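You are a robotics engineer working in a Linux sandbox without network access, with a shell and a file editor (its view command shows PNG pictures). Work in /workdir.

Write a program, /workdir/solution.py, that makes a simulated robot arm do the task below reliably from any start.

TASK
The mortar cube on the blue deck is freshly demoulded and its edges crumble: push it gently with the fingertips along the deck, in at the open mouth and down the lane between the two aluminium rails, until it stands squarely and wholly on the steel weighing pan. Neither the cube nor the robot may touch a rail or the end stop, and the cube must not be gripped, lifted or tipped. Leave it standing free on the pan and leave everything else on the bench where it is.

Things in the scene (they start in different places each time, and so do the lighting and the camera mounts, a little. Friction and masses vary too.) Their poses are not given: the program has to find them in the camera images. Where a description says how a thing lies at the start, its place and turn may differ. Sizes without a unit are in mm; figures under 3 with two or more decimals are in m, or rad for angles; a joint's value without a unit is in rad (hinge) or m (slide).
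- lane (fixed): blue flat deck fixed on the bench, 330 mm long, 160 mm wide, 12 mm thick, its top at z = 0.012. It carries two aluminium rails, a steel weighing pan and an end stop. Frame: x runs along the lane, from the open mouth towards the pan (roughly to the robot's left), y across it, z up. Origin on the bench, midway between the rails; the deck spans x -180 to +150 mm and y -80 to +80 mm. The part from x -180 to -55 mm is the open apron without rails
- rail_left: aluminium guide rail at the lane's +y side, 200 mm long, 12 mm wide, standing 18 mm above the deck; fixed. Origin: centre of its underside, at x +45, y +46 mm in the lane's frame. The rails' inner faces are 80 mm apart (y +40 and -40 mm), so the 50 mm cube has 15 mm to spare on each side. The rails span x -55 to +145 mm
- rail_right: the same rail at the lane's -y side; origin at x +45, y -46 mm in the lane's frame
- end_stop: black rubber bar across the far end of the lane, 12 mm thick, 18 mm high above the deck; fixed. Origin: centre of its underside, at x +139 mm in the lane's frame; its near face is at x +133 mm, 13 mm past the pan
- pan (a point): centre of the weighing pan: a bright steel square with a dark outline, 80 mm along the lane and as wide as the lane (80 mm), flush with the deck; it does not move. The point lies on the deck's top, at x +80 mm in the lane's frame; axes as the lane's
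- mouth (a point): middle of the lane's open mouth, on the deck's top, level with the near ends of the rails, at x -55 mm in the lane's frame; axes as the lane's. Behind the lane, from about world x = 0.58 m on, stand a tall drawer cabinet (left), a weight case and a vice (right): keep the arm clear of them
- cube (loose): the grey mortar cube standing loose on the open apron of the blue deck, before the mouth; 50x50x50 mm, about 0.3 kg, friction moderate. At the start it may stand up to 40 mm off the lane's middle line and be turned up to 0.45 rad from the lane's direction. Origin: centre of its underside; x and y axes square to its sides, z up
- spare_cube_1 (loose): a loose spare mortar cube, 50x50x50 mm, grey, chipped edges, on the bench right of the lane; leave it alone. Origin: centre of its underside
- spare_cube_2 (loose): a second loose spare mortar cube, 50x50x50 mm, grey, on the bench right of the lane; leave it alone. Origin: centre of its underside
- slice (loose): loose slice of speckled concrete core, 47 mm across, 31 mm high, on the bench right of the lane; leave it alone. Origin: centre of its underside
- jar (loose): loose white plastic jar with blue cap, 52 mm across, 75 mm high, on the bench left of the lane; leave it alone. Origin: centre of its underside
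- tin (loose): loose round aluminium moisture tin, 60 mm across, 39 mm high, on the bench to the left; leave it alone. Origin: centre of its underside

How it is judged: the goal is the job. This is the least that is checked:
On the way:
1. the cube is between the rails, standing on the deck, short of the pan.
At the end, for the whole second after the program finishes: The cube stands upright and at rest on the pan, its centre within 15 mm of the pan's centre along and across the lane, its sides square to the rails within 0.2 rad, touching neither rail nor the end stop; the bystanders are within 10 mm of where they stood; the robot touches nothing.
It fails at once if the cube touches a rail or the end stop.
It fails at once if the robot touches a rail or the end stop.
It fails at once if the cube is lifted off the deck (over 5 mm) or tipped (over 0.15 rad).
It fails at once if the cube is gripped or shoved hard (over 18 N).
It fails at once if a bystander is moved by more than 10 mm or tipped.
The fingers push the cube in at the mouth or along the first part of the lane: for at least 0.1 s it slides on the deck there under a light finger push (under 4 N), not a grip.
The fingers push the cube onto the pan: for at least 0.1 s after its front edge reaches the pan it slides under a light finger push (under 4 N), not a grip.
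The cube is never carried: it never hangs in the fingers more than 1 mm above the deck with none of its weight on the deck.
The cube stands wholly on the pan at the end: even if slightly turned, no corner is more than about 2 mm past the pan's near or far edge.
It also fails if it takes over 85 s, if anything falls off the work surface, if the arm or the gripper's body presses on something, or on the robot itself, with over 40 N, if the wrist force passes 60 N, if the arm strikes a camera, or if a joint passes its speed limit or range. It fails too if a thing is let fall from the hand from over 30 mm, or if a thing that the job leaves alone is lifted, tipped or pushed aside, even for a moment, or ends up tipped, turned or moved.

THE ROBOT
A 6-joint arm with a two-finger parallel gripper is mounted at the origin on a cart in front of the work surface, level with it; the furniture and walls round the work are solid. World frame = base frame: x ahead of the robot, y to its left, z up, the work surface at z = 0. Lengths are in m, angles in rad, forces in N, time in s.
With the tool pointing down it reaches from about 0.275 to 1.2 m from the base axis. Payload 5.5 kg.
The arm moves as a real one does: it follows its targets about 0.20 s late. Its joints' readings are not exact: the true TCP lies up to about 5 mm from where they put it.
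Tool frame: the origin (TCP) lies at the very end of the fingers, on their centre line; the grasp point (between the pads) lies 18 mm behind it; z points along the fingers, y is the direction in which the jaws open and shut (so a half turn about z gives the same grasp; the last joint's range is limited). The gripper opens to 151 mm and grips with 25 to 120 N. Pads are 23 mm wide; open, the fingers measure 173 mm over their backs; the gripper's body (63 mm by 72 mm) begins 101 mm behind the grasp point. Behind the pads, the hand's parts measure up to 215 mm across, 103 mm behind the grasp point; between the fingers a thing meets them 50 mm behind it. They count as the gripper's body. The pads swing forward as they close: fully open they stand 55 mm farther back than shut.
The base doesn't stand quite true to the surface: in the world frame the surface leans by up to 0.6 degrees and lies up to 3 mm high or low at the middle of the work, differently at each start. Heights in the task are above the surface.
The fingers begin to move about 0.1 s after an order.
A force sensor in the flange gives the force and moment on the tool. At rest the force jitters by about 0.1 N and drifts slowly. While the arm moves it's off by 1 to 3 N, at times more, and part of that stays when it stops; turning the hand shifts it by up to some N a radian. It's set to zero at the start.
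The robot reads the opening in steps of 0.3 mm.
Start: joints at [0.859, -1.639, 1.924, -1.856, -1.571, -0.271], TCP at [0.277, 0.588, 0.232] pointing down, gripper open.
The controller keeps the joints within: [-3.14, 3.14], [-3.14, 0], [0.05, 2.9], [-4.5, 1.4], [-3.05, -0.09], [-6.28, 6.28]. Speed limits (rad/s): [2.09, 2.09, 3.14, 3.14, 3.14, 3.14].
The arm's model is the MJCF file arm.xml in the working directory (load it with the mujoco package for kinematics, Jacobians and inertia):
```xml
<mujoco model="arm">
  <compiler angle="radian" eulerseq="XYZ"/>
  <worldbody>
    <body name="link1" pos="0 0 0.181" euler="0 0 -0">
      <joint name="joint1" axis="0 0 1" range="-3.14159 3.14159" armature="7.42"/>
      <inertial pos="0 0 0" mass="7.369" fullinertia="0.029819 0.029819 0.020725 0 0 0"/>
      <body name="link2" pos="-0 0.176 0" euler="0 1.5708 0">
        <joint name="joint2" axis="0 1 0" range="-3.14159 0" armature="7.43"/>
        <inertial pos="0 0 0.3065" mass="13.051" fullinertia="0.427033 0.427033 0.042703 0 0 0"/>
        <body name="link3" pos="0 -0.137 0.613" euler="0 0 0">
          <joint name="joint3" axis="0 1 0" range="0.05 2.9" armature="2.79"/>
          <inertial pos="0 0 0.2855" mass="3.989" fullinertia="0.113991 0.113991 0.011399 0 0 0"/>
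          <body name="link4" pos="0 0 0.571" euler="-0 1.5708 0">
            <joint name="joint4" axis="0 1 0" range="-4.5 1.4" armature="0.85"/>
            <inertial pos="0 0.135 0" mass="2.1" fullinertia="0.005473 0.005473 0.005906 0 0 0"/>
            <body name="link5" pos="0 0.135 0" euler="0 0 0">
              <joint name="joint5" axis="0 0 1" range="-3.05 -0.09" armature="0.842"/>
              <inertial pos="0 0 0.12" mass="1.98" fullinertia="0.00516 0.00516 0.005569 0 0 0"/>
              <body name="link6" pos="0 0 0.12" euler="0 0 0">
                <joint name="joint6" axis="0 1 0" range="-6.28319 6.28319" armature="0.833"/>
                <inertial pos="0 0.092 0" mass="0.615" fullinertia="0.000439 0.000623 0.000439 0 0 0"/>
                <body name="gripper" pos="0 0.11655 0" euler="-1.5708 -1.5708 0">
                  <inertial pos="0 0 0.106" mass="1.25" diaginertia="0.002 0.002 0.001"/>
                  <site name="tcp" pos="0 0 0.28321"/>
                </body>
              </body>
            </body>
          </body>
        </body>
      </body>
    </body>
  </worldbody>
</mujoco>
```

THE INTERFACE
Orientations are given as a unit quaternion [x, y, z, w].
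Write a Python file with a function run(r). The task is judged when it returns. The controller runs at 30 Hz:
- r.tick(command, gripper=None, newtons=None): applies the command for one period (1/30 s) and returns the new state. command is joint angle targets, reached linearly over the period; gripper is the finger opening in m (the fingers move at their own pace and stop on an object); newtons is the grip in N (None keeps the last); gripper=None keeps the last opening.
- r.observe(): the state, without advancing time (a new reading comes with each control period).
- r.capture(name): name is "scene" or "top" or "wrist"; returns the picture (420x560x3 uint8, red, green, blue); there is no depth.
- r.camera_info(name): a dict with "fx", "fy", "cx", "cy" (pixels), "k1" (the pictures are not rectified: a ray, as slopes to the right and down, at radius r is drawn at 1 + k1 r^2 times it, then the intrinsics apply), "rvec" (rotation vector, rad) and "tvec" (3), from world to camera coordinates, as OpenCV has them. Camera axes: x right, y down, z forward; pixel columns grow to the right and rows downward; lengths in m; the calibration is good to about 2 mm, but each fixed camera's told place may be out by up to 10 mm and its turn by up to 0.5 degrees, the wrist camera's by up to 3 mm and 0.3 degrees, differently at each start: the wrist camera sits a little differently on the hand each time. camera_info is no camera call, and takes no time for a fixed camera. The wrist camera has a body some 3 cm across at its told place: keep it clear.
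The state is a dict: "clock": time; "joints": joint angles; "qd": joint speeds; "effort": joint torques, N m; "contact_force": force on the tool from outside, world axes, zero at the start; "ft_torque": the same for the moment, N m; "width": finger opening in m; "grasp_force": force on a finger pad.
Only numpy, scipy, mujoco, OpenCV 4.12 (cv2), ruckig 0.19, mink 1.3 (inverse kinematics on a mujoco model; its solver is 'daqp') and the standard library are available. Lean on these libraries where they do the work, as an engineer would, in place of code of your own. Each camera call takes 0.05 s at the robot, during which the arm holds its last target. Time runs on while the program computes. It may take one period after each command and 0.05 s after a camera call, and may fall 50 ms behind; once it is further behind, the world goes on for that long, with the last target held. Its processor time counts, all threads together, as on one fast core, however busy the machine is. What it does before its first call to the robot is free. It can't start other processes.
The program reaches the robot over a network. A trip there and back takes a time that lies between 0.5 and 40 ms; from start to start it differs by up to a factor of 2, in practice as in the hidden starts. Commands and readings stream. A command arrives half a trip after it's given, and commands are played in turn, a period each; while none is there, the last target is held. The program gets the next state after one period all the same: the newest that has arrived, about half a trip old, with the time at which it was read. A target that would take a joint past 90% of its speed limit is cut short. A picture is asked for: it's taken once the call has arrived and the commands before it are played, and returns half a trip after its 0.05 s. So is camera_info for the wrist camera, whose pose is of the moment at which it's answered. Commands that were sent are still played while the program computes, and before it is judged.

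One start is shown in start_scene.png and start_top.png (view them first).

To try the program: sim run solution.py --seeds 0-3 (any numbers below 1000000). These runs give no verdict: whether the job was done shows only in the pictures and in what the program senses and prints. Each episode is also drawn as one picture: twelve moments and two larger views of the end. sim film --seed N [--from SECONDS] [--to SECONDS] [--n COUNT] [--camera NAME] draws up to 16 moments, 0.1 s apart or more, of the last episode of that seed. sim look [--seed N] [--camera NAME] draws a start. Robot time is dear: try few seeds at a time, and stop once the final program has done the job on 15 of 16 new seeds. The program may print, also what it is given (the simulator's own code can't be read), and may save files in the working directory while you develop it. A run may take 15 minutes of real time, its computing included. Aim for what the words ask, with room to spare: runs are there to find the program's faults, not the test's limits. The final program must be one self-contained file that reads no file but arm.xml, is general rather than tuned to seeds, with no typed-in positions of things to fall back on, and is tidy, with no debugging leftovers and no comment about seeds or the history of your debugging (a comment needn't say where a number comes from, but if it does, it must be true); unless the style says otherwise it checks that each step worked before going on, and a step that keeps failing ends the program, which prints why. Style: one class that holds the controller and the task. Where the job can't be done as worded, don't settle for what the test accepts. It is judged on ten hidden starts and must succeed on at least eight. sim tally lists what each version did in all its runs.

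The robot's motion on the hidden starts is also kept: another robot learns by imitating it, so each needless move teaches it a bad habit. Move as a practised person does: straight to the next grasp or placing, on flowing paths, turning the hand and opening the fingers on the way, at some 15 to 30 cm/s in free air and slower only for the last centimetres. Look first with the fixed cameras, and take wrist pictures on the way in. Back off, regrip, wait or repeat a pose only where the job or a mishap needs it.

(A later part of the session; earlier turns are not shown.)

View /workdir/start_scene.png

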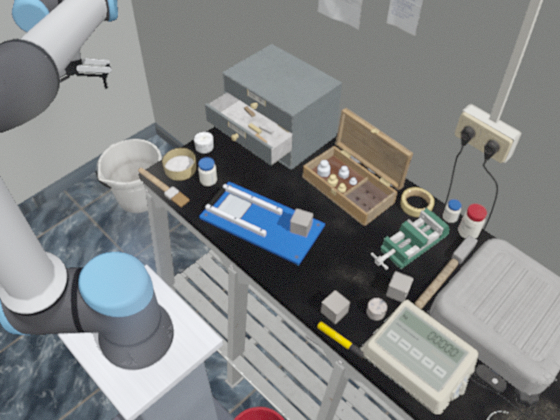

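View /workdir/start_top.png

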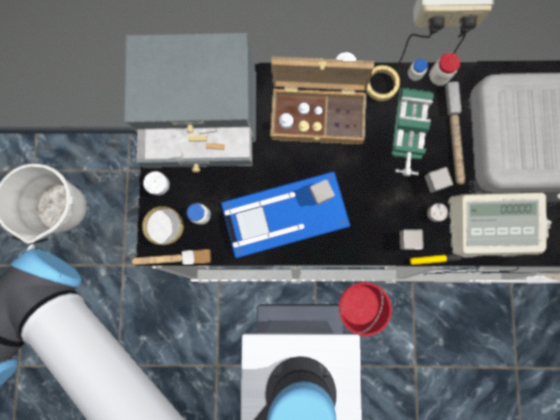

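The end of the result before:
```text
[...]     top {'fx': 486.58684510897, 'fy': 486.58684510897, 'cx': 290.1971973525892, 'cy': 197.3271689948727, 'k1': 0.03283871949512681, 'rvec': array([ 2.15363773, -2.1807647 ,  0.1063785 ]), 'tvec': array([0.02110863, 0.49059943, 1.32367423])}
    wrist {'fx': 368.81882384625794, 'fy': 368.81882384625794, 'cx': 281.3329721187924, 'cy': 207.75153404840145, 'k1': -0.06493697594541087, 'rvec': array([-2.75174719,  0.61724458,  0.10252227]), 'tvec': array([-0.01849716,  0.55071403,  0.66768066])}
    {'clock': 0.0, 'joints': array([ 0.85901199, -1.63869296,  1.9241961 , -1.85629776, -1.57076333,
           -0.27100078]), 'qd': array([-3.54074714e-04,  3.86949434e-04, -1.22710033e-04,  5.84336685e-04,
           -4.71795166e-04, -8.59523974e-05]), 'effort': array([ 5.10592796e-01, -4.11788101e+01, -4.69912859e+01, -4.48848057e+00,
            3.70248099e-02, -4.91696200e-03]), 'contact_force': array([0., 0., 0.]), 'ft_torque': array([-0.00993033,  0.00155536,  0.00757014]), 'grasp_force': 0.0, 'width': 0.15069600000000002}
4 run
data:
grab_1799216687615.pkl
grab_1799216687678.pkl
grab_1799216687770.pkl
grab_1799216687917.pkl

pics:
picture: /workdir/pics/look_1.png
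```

```bash
cd /workdir; cat > dev/v.py <<'E'
import pickle,glob,cv2,numpy as np,mujoco
from scipy.spatial.transform import Rotation as R
rows=[]
m=mujoco.MjModel.from_xml_path('arm.xml');d=mujoco.MjData(m)
for f in sorted(glob.glob('data/grab*')):
    D=pickle.load(open(f,'rb'))
    a=cv2.resize(D['top'][0][140:290,190:390],None,fx=3,fy=3,interpolation=cv2.INTER_CUBIC)
    b=cv2.resize(D['scene'][0][150:300,170:370],None,fx=3,fy=3,interpolation=cv2.INTER_CUBIC)
    rows.append(np.hstack([a,b]))
cv2.imwrite('pics/a.png',np.vstack(rows)[...,::-1])
d.qpos[:]=D['state']['joints'];mujoco.mj_kinematics(m,d)
Rt=d.site_xmat[0].reshape(3,3);p=d.site_xpos[0];print(Rt,p)
for n in ('top','scene','wrist'):
    c=D[n][1];Rc=R.from_rotvec(c['rvec']).as_matrix();C=-Rc.T@c['tvec'];print(n,C)
print(Rt.T@(C-p),'\n',Rt.T@Rc.T)
cv2.imwrite('pics/w.png',D['wrist'][0][...,::-1])
E
python dev/v.py
```

View /workdir/pics/a.png

View /workdir/pics/w.png

```text
[[ 4.26652144e-01  9.04415805e-01 -5.54882553e-06]
 [ 9.04415804e-01 -4.26652144e-01 -4.33073889e-05]
 [-4.15353053e-05  1.34587448e-05 -9.99999999e-01]] [0.27732101 0.58787384 0.23199066]
top [0.34991624 0.00519698 1.37557619]
scene [-0.20277595 -0.69796026  1.22962645]
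wrist [0.33139739 0.6577806  0.45489032]
[ 0.08628733  0.01908466 -0.222903  ] 
 [[-5.82609869e-04 -9.46800035e-01 -3.21821930e-01]
 [ 9.99999770e-01 -4.39452014e-04 -5.17480436e-04]
 [ 3.48525199e-04 -3.21822158e-01  9.46800073e-01]]
```

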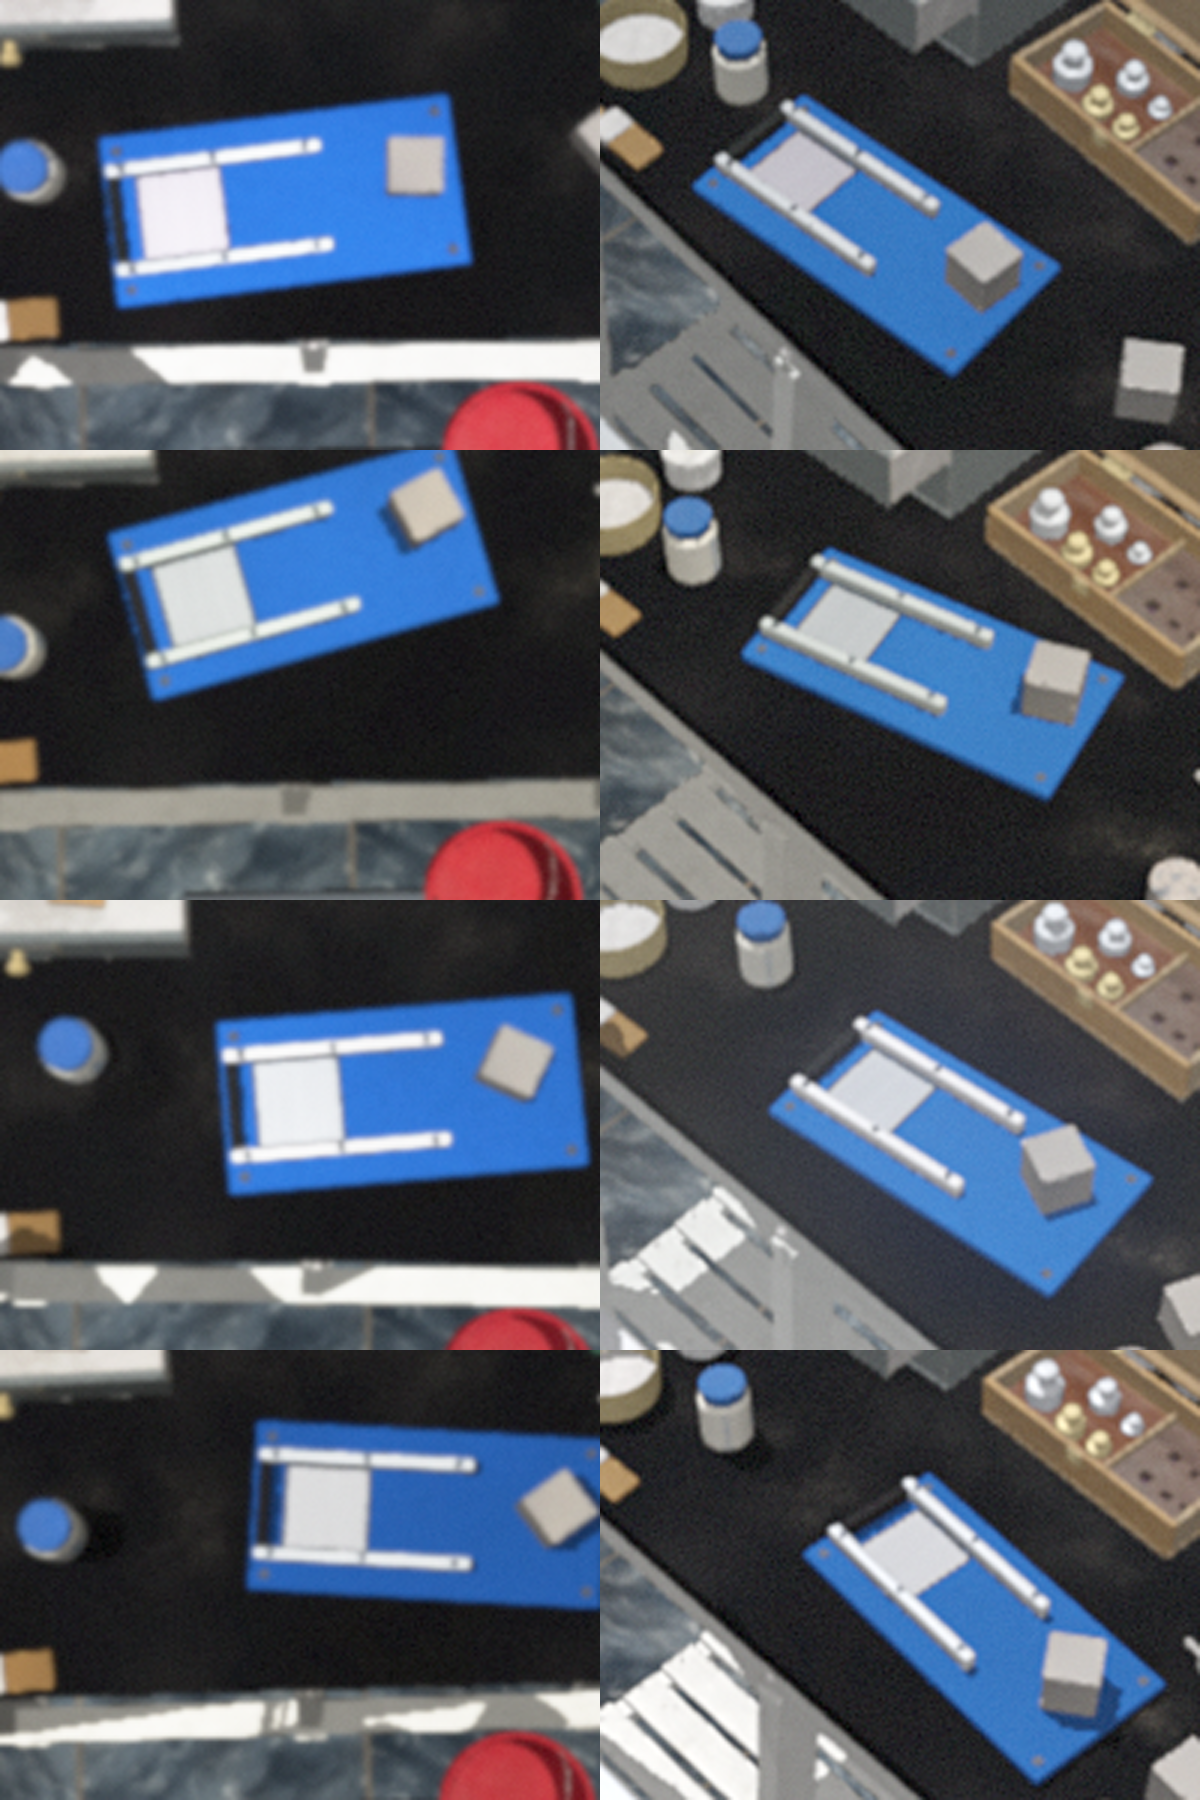

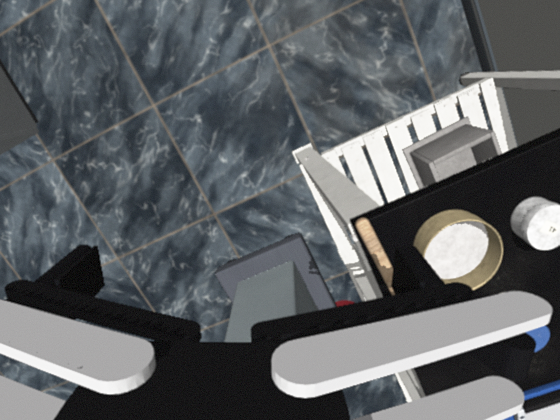

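```bash
cd /workdir; cat > dev/explore.py <<'E'
import numpy as np, pickle, time, cv2, mujoco, mink
from scipy.spatial.transform import Rotation as R
def coarse(img,c):
    f=img.astype(np.float32); b=(f[...,2]-f[...,0])/(f[...,2]+f[...,0]+30)
    K=np.array([[c['fx'],0,c['cx']],[0,c['fy'],c['cy']],[0,0,1]]);D=np.array([c['k1'],0,0,0])
    Rc=R.from_rotvec(c['rvec']).as_matrix();C=-Rc.T@c['tvec']
    def bp(uv,z):
        n=cv2.undistortPoints(uv.reshape(-1,1,2).astype(float),K,D).reshape(-1,2)
        d=np.c_[n,np.ones(len(n))]@Rc
        return (C+d*((z-C[2])/d[:,2:]))[:,:2]
    m=(b>0.35).astype(np.uint8)
    n,l,st,_=cv2.connectedComponentsWithStats(m)
    for i in np.argsort(-st[1:,4])[:4]+1:
        P=bp(np.argwhere(l==i)[:,::-1],0.012)
        (cx,cy),(w,h),a=cv2.minAreaRect(P.astype(np.float32))
        if abs(max(w,h)-.33)<.02 and abs(min(w,h)-.16)<.02: break
    a=np.radians(a)+(np.pi/2 if h>w else 0)
    if np.sin(a)<0:a+=np.pi
    a=np.arctan2(np.sin(a),np.cos(a))
    Rl=np.array([[np.cos(a),-np.sin(a)],[np.sin(a),np.cos(a)]]);o=np.array([cx,cy])+Rl[:,0]*.015
    P=(bp(np.argwhere((b<0.15)&(f.mean(2)>110))[:,::-1],0.062)-o)@Rl
    P=P[(P[:,0]>-.2)&(P[:,0]<-.07)&(abs(P[:,1])<.085)]
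    (x,y),(w,h),t=cv2.minAreaRect(P.astype(np.float32))
    return o,a,np.array([x,y,(np.radians(t)+np.pi/4)%(np.pi/2)-np.pi/4]),(w,h)
def run(r):
    m=mujoco.MjModel.from_xml_path('arm.xml');cfg=mink.Configuration(m)
    task=mink.FrameTask('tcp','site',1,1)
    s=r.observe();cfg.update(s['joints'])
    log={'pics':[],'st':[]}
    def snap(n):
        t0=r.observe();im=r.capture(n);t1=r.observe();c=r.camera_info(n);log['pics'].append((n,im,c,t0,t1,r.observe(),len(log['st'])));return im,c
    o,a,cu,_=coarse(*snap('top'));print(o,a,cu)
    Rl=np.array([[np.cos(a),-np.sin(a)],[np.sin(a),np.cos(a)]])
    T=cfg.get_transform_frame_to_world('tcp','site');M=T.as_matrix()
    cur=np.r_[M[:3,3],np.arctan2(M[1,0],M[0,0])]
    def go(g,dur,w,snaps=()):
        nonlocal cur
        n=int(dur*30)
        for i in range(1,n+1):
            u=i/n;p=cur+(g-cur)*(10*u**3-15*u**4+6*u**5)
            c,s=np.cos(p[3]),np.sin(p[3]);M=np.array([[c,s,0,p[0]],[s,-c,0,p[1]],[0,0,-1,p[2]],[0,0,0,1]])
            task.set_target(mink.SE3.from_matrix(M))
            for _ in range(2):cfg.integrate_inplace(mink.solve_ik(cfg,[task],1,'daqp',1e-8,limits=[]),1)
            log['st'].append((p,cfg.q.copy(),r.tick(cfg.q.copy(),w)))
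            if i in snaps:snap('wrist')
        cur=g
    def at(d,z,lat=0):
        h=np.array([np.cos(cu[2]),np.sin(cu[2])])
        return np.r_[o+Rl@(cu[:2]+d*h),z,a+cu[2]]
    go(at(-.06,.14),3.5,.02,(70,80,90));go(cur,.6,.02);snap('wrist')
    go(at(-.06,.08),1,.02,(20,));go(cur,.6,.02);snap('wrist');snap('scene')
    go(at(-.055,.026),1.5,.02);go(cur,.6,.02);snap('wrist');snap('scene');snap('top')
    go(at(-.02,.026),2,.02);go(cur,.6,.02);snap('wrist');snap('scene')
    go(at(-.05,.026),1,.02);go(at(-.05,.12),1,.02)
    go(np.r_[o+Rl@[.04,0],.12,a+np.pi/2],2,.02);go(cur,.6,.02);snap('scene');snap('wrist')
    go(np.r_[o+Rl@[.0,0],.04,a],2,.02);go(cur,.6,.02);snap('scene');snap('wrist')
    pickle.dump(log,open('data/explore.pkl','wb'))
if __name__=='__main__':
    import glob
    for f in sorted(glob.glob('data/grab*')):print(coarse(*pickle.load(open(f,'rb'))['top']))
E
python dev/explore.py
```

```text
(array([0.46577958, 0.04692472]), np.float64(1.682414559632351), array([-0.13617325, -0.01121639, -0.1299078 ]), (0.049031175673007965, 0.048560980707407))
(array([0.52219353, 0.03173736]), np.float64(1.8274791662840018), array([-0.1348725 , -0.01795486,  0.23432723]), (0.05196528136730194, 0.0526052862405777))
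(array([ 0.49470866, -0.04504396]), np.float64(1.6529004763257114), array([-0.13619202,  0.00574597, -0.77016808]), (0.05990595370531082, 0.11576031148433685))
(array([ 0.50643076, -0.08319   ]), np.float64(1.485995818206539), array([-0.13020971, -0.00605603,  0.67774154]), (0.05456218868494034, 0.0516066700220108))
```

```bash
cd /workdir; python -c "
import pickle,glob
for f in sorted(glob.glob('data/grab*')):print(pickle.load(open(f,'rb'))['top'][1]['tvec'])"
```

```text
[0.02110863 0.49059943 1.32367423]
[0.02792904 0.47457046 1.31179257]
[0.03134263 0.51253675 1.30557661]
[0.03493699 0.49697101 1.32908895]
```

```bash
cd /workdir; sim run dev/explore.py --seeds 1; cat > dev/v2.py <<'E'
import pickle,cv2,numpy as np
L=pickle.load(open('data/explore.pkl','rb'))
W=[p[1] for p in L['pics'] if p[0]=='wrist'];print(len(W))
for p in L['pics']:print(p[0],p[3]['clock'],p[4]['clock'],p[5]['clock'],p[4]['width'])
cv2.imwrite('pics/a.png',np.vstack([np.hstack(W[i:i+3]) for i in (1,4,7)])[...,::-1])
S=[cv2.resize(p[1][60:300,150:430],None,fx=2,fy=2,interpolation=cv2.INTER_CUBIC) for p in L['pics'] if p[0]!='wrist'][1:]
cv2.imwrite('pics/b.png',np.vstack([np.hstack(S[i:i+3]) for i in (0,3)])[...,::-1])
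E
python dev/v2.py
```

View /workdir/pics/a.png

View /workdir/pics/b.png

```text
seed 1: ran (20.42 s)
  peaks (forces smoothed over 0.04 s; joint_speed as a share of its limit): {'wrist_N': 3.15, 'joint_speed': 0.44}
  printed:
    [0.52222371 0.03149933] 1.8255394362592856 [-0.13460757 -0.01825004  0.23561647]
seed 1 drawn, picture: /workdir/pics/film_5_1.png
1 run
10
top 0.0 0.0667 0.0667 0.15069600000000002
wrist 2.4 2.4833 2.5 0.019929000000000002
wrist 2.8333 2.9083 2.9333 0.019929000000000002
wrist 3.2667 3.35 3.375 0.019929000000000002
wrist 4.475 4.55 4.575 0.019929000000000002
wrist 5.2417 5.3167 5.3417 0.019929000000000002
wrist 6.275 6.3583 6.375 0.019929000000000002
scene 6.375 6.45 6.45 0.019929000000000002
wrist 8.55 8.625 8.65 0.019929000000000002
scene 8.65 8.725 8.725 0.019929000000000002
top 8.725 8.7917 8.7917 0.019929000000000002
wrist 11.3917 11.4667 11.4917 0.019929000000000002
scene 11.4917 11.5667 11.5667 0.019929000000000002
scene 16.1667 16.25 16.25 0.019929000000000002
wrist 16.25 16.3167 16.3417 0.019929000000000002
scene 18.9417 19.025 19.025 0.019929000000000002
wrist 19.025 19.1 19.1167 0.019929000000000002
```

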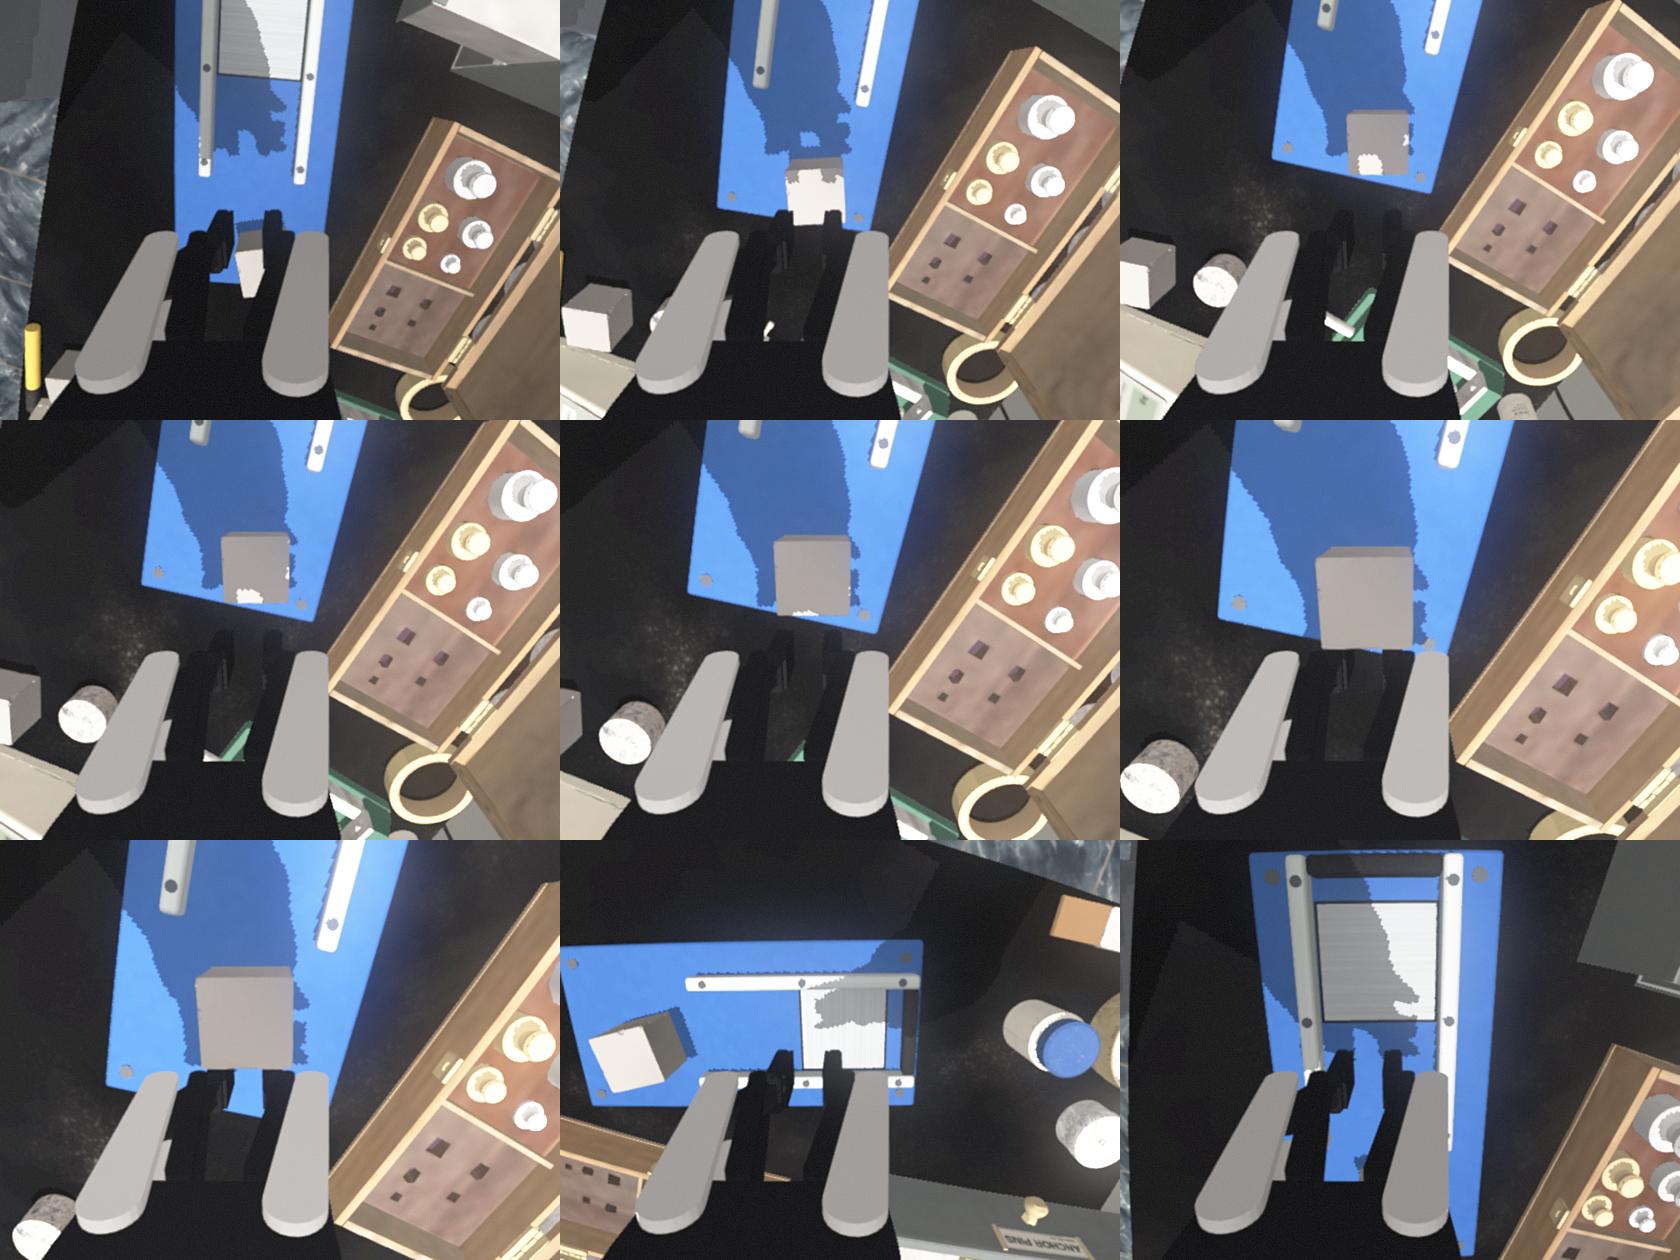

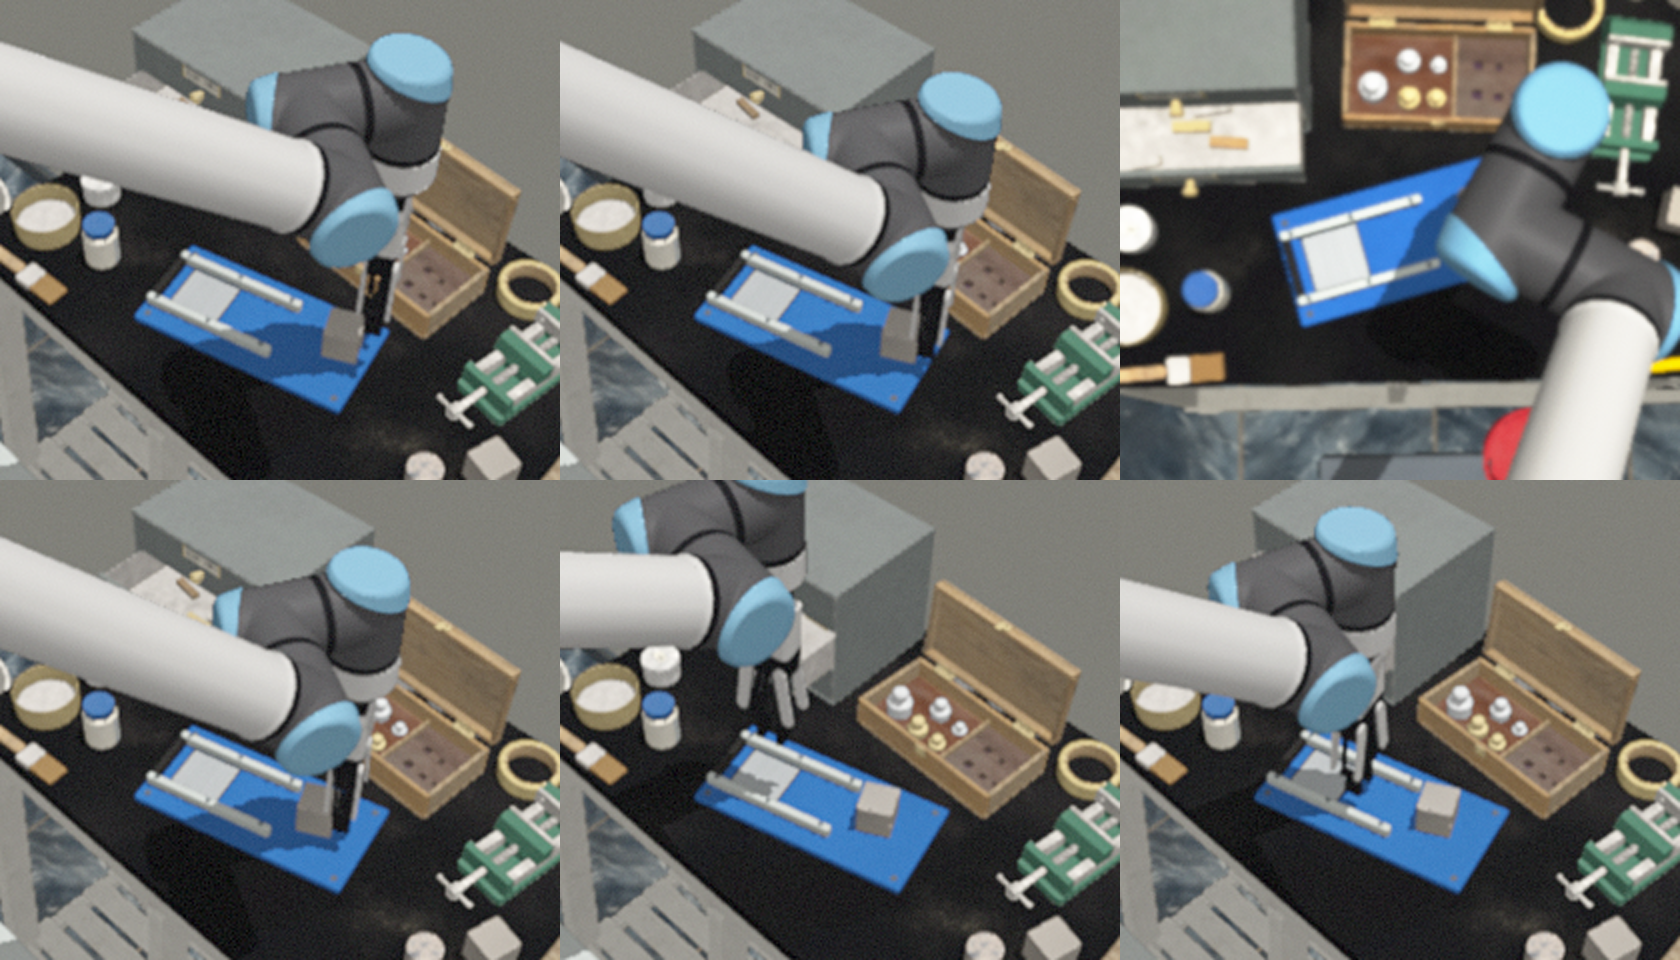

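```bash
cd /workdir; cat > dev/v3.py <<'E'
import pickle,cv2,numpy as np,mujoco
from scipy.spatial.transform import Rotation as R
import matplotlib; 
E
python dev/v3.py; cat > dev/v3.py <<'E'
import pickle,cv2,numpy as np,mujoco
from scipy.spatial.transform import Rotation as R
L=pickle.load(open('data/explore.pkl','rb'))
m=mujoco.MjModel.from_xml_path('arm.xml');d=mujoco.MjData(m)
def fk(q):
    d.qpos[:]=q;mujoco.mj_kinematics(m,d);return d.site_xmat[0].reshape(3,3).copy(),d.site_xpos[0].copy()
W=[p for p in L['pics'] if p[0]=='wrist']
out=[]
for i,p in enumerate(W):
    Rt,t=fk(p[5]['joints']);c=p[2];Rc=R.from_rotvec(c['rvec']).as_matrix();C=-Rc.T@c['tvec']
    print(i,t.round(4),(Rt.T@(C-t)).round(4))
    if i in(1,6,7,9,8,3):
        im=((p[1]/255.)**.6*255).astype(np.uint8)
        z=cv2.resize(im[110:310,160:340],None,fx=3,fy=3,interpolation=cv2.INTER_CUBIC)
        if i!=1:
          K=np.array([[c['fx'],0,c['cx']],[0,c['fy'],c['cy']],[0,0,1]])
          P=np.array([[x,y,zz] for x in(-.0115,.0115) for y in(-.021,-.01,.01,.021) for zz in (0,-.036)])@Rt.T+t
          for u in cv2.projectPoints(P,c['rvec'],c['tvec'],K,np.array([c['k1'],0,0,0]))[0][:,0]:
            cv2.circle(z,tuple(np.round((u-[160,110])*3+1).astype(int)),2,(255,0,0),-1)
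        out.append(z)
cv2.imwrite('pics/a.png',np.vstack([np.hstack(out[:3]),np.hstack(out[3:])])[...,::-1])
for k in range(160,290,3):
    p,q,s=L['st'][k];print(k,round(s['clock'],2),p[:3].round(4),fk(s['joints'])[1].round(4),s['contact_force'].round(2),s['grasp_force'])
for k in range(290,350,3):
    p,q,s=L['st'][k];print(k,round(s['clock'],2),p[:3].round(4),fk(s['joints'])[1].round(4),s['contact_force'].round(2),s['grasp_force'])
E
python dev/v3.py
```

View /workdir/pics/a.png

View /workdir/pics/film_5_1.png

```text
0 [0.5177 0.0482 0.1645] [ 0.0863  0.0191 -0.2229]
1 [ 0.5607 -0.0515  0.1522] [ 0.0863  0.0191 -0.2229]
2 [ 0.5886 -0.1161  0.144 ] [ 0.0874  0.0192 -0.223 ]
3 [ 0.6021 -0.1471  0.14  ] [ 0.0863  0.0191 -0.2229]
4 [ 0.6022 -0.1472  0.1047] [ 0.0863  0.0191 -0.2237]
5 [ 0.6021 -0.1471  0.08  ] [ 0.0863  0.0191 -0.2229]
6 [ 0.5998 -0.1428  0.0261] [ 0.0863  0.0191 -0.2229]
7 [ 0.5834 -0.1119  0.0261] [ 0.0863  0.0191 -0.2229]
8 [0.5121 0.0702 0.12  ] [ 0.0863  0.019  -0.2229]
9 [0.5222 0.0315 0.04  ] [ 0.0863  0.0191 -0.2229]
160 5.94 [ 0.6021 -0.1471  0.08  ] [ 0.602  -0.1471  0.0803] [1.7  4.21 0.25] 0.0
163 6.04 [ 0.6021 -0.1471  0.08  ] [ 0.6021 -0.1471  0.0802] [1.93 3.92 0.26] 0.0
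166 6.14 [ 0.6021 -0.1471  0.08  ] [ 0.6021 -0.1471  0.0801] [1.65 4.11 0.3 ] 0.0
169 6.24 [ 0.6021 -0.1471  0.08  ] [ 0.6021 -0.1471  0.08  ] [1.87 3.96 0.28] 0.0
172 6.52 [ 0.6021 -0.1471  0.08  ] [ 0.6021 -0.1471  0.08  ] [1.54 3.99 0.28] 0.0
175 6.62 [ 0.602  -0.147   0.0794] [ 0.6021 -0.1471  0.08  ] [1.67 4.01 0.31] 0.0
178 6.72 [ 0.602  -0.1469  0.0777] [ 0.6021 -0.1471  0.0798] [1.65 3.8  0.34] 0.0
181 6.82 [ 0.6018 -0.1467  0.0747] [ 0.6021 -0.147   0.0792] [ 1.92  4.23 -0.14] 0.0
184 6.92 [ 0.6016 -0.1463  0.0704] [ 0.602  -0.1469  0.0775] [1.38 4.48 0.1 ] 0.0
187 7.02 [ 0.6014 -0.1459  0.0649] [ 0.6019 -0.1467  0.0747] [2.29 3.92 0.61] 0.0
190 7.12 [ 0.6011 -0.1453  0.0586] [ 0.6017 -0.1464  0.0706] [1.19 5.03 0.93] 0.0
193 7.22 [ 0.6008 -0.1448  0.0519] [ 0.6015 -0.1459  0.0654] [2.14 4.49 0.02] 0.0
196 7.32 [ 0.6005 -0.1443  0.0453] [ 0.6013 -0.1454  0.0594] [1.61 3.29 0.57] 0.0
199 7.42 [ 0.6003 -0.1438  0.0392] [ 0.6009 -0.1449  0.053 ] [ 1.82  3.78 -0.02] 0.0
202 7.52 [ 0.6001 -0.1433  0.034 ] [ 0.6007 -0.1444  0.0466] [1.85 3.65 1.04] 0.23208384753161226
205 7.62 [ 0.5999 -0.143   0.0301] [ 0.6005 -0.144   0.0407] [ 1.76  3.52 -0.1 ] 0.3284811892808648
208 7.72 [ 0.5998 -0.1428  0.0276] [ 0.6002 -0.1436  0.0355] [2.59 3.48 1.19] 0.32520605193527174
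211 7.82 [ 0.5997 -0.1427  0.0263] [ 0.6    -0.1432  0.0315] [1.79 3.61 1.74] 0.3252490437080269
214 7.92 [ 0.5997 -0.1427  0.026 ] [ 0.5999 -0.143   0.0288] [1.79 3.13 0.77] 0.32463317069868936
217 8.02 [ 0.5997 -0.1427  0.026 ] [ 0.5998 -0.1428  0.0272] [2.4  3.59 1.26] 0.3253929461561711
220 8.12 [ 0.5997 -0.1427  0.026 ] [ 0.5998 -0.1428  0.0265] [2.28 3.39 1.21] 0.3254730791354632
223 8.22 [ 0.5997 -0.1427  0.026 ] [ 0.5998 -0.1428  0.0262] [2.5  3.71 0.64] 0.32541682245891934
226 8.32 [ 0.5997 -0.1427  0.026 ] [ 0.5998 -0.1428  0.0261] [2.13 3.37 0.86] 0.32225326513753316
229 8.42 [ 0.5997 -0.1427  0.026 ] [ 0.5998 -0.1428  0.0261] [2.42 3.37 1.17] 0.319616247745671
232 8.52 [ 0.5997 -0.1427  0.026 ] [ 0.5998 -0.1428  0.0261] [2.11 3.42 1.28] 0.31117486935045235
235 8.86 [ 0.5997 -0.1427  0.026 ] [ 0.5998 -0.1428  0.0261] [2.17 3.39 0.86] 0.310252354208842
238 8.96 [ 0.5996 -0.1425  0.026 ] [ 0.5998 -0.1428  0.0261] [2.2  3.52 0.89] 0.3356549636600903
241 9.06 [ 0.5994 -0.1421  0.026 ] [ 0.5998 -0.1427  0.0261] [2.3  3.37 0.9 ] 0.3257139001766518
244 9.16 [ 0.599  -0.1413  0.026 ] [ 0.5997 -0.1426  0.0261] [2.52 3.33 1.16] 0.32658383590160156
247 9.26 [ 0.5983 -0.14    0.026 ] [ 0.5995 -0.1421  0.0261] [2.55 3.52 1.19] 0.32832460131203334
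250 9.36 [ 0.5974 -0.1383  0.026 ] [ 0.599  -0.1414  0.0261] [2.32 3.12 0.76] 0.33220676423979967
253 9.46 [ 0.5962 -0.1362  0.026 ] [ 0.5984 -0.1401  0.0261] [2.51 3.43 0.09] 0.3345769755992478
256 9.56 [ 0.5949 -0.1338  0.026 ] [ 0.5976 -0.1385  0.0261] [2.94 3.59 1.06] 0.3391383489292821
259 9.66 [ 0.5935 -0.1311  0.026 ] [ 0.5965 -0.1365  0.0261] [2.25 2.83 0.98] 0.3385333900541809
262 9.76 [ 0.592  -0.1282  0.026 ] [ 0.5952 -0.1342  0.0261] [2.43 3.21 1.2 ] 0.33583391004185614
265 9.86 [ 0.5904 -0.1253  0.026 ] [ 0.5938 -0.1315  0.0261] [2.54 3.12 0.83] 0.3362099833157117
268 9.96 [ 0.5889 -0.1225  0.026 ] [ 0.5923 -0.1288  0.0261] [2.1  3.16 0.42] 0.32790724770393354
271 10.06 [ 0.5875 -0.1199  0.026 ] [ 0.5908 -0.126   0.0261] [2.95 3.54 0.93] 0.3311530936161944
274 10.16 [ 0.5863 -0.1175  0.026 ] [ 0.5894 -0.1232  0.0261] [2.45 3.02 1.11] 0.32600033303424425
277 10.26 [ 0.5852 -0.1156  0.026 ] [ 0.588  -0.1206  0.0261] [2.97 3.27 1.02] 0.3254918655261463
280 10.36 [ 0.5844 -0.114   0.026 ] [ 0.5867 -0.1182  0.0261] [2.77 3.31 0.85] 0.3214122680287801
283 10.46 [ 0.5838 -0.1129  0.026 ] [ 0.5856 -0.1162  0.0261] [2.59 3.56 0.89] 0.3239773757718467
286 10.56 [ 0.5834 -0.1122  0.026 ] [ 0.5848 -0.1146  0.0261] [2.48 3.23 0.11] 0.3215416341436139
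289 10.66 [ 0.5833 -0.1119  0.026 ] [ 0.5842 -0.1134  0.0261] [2.34 3.53 0.8 ] 0.32292706383032055
290 10.69 [ 0.5832 -0.1118  0.026 ] [ 0.584  -0.1131  0.0261] [2.5  3.1  0.51] 0.32321557785280675
293 10.79 [ 0.5832 -0.1118  0.026 ] [ 0.5836 -0.1125  0.0261] [2.58 3.43 0.79] 0.32476921026955097
296 10.89 [ 0.5832 -0.1118  0.026 ] [ 0.5835 -0.1121  0.0261] [2.63 3.56 0.57] 0.32701990298164674
299 10.99 [ 0.5832 -0.1118  0.026 ] [ 0.5834 -0.112   0.0261] [3.03 3.22 0.45] 0.3289211210881149
302 11.09 [ 0.5832 -0.1118  0.026 ] [ 0.5834 -0.1119  0.0261] [2.7  3.12 0.49] 0.3306672115377296
305 11.19 [ 0.5832 -0.1118  0.026 ] [ 0.5833 -0.1119  0.0261] [2.7  3.52 0.63] 0.33064771188719533
308 11.29 [ 0.5832 -0.1118  0.026 ] [ 0.5834 -0.1119  0.0261] [3.2  3.15 0.65] 0.3297772993187209
311 11.39 [ 0.5832 -0.1118  0.026 ] [ 0.5833 -0.1119  0.0261] [3.04 3.35 0.49] 0.3397486332801236
314 11.67 [ 0.5833 -0.112   0.026 ] [ 0.5833 -0.1119  0.0261] [2.85 3.12 0.26] 0.3405753302672565
317 11.77 [ 0.584  -0.1133  0.026 ] [ 0.5833 -0.112   0.0261] [2.7  3.68 0.36] 0.12102946583837593
320 11.87 [ 0.5855 -0.1161  0.026 ] [ 0.5835 -0.1123  0.026 ] [2.04 4.1  0.05] 0.0
323 11.97 [ 0.5877 -0.1202  0.026 ] [ 0.5842 -0.1136  0.026 ] [2.57 3.62 0.05] 0.0
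326 12.07 [ 0.5903 -0.125   0.026 ] [ 0.5856 -0.1162  0.026 ] [ 2.24  4.23 -0.25] 0.0
329 12.17 [ 0.5929 -0.1299  0.026 ] [ 0.5876 -0.1199  0.026 ] [ 1.87  4.8  -0.5 ] 0.0
332 12.27 [ 0.595 -0.134  0.026] [ 0.59   -0.1244  0.026 ] [ 2.02  4.83 -0.49] 0.0
335 12.37 [ 0.5965 -0.1367  0.026 ] [ 0.5923 -0.1289  0.026 ] [ 1.79  3.84 -0.29] 0.0
338 12.47 [ 0.5972 -0.138   0.026 ] [ 0.5944 -0.1328  0.026 ] [1.9  4.36 0.68] 0.0
341 12.57 [ 0.5974 -0.1383  0.026 ] [ 0.596  -0.1356  0.026 ] [2.3  4.12 0.51] 0.0
344 12.67 [ 0.5974 -0.1383  0.0268] [ 0.5968 -0.1372  0.026 ] [2.03 4.32 0.6 ] 0.0
347 12.77 [ 0.5974 -0.1383  0.0314] [ 0.5971 -0.1379  0.0261] [1.52 4.03 0.29] 0.0
Traceback (most recent call last):
  File "/workdir/dev/v3.py", line 3, in <module>
    import matplotlib;
    ^^^^^^^^^^^^^^^^^
ModuleNotFoundError: No module named 'matplotlib'
```

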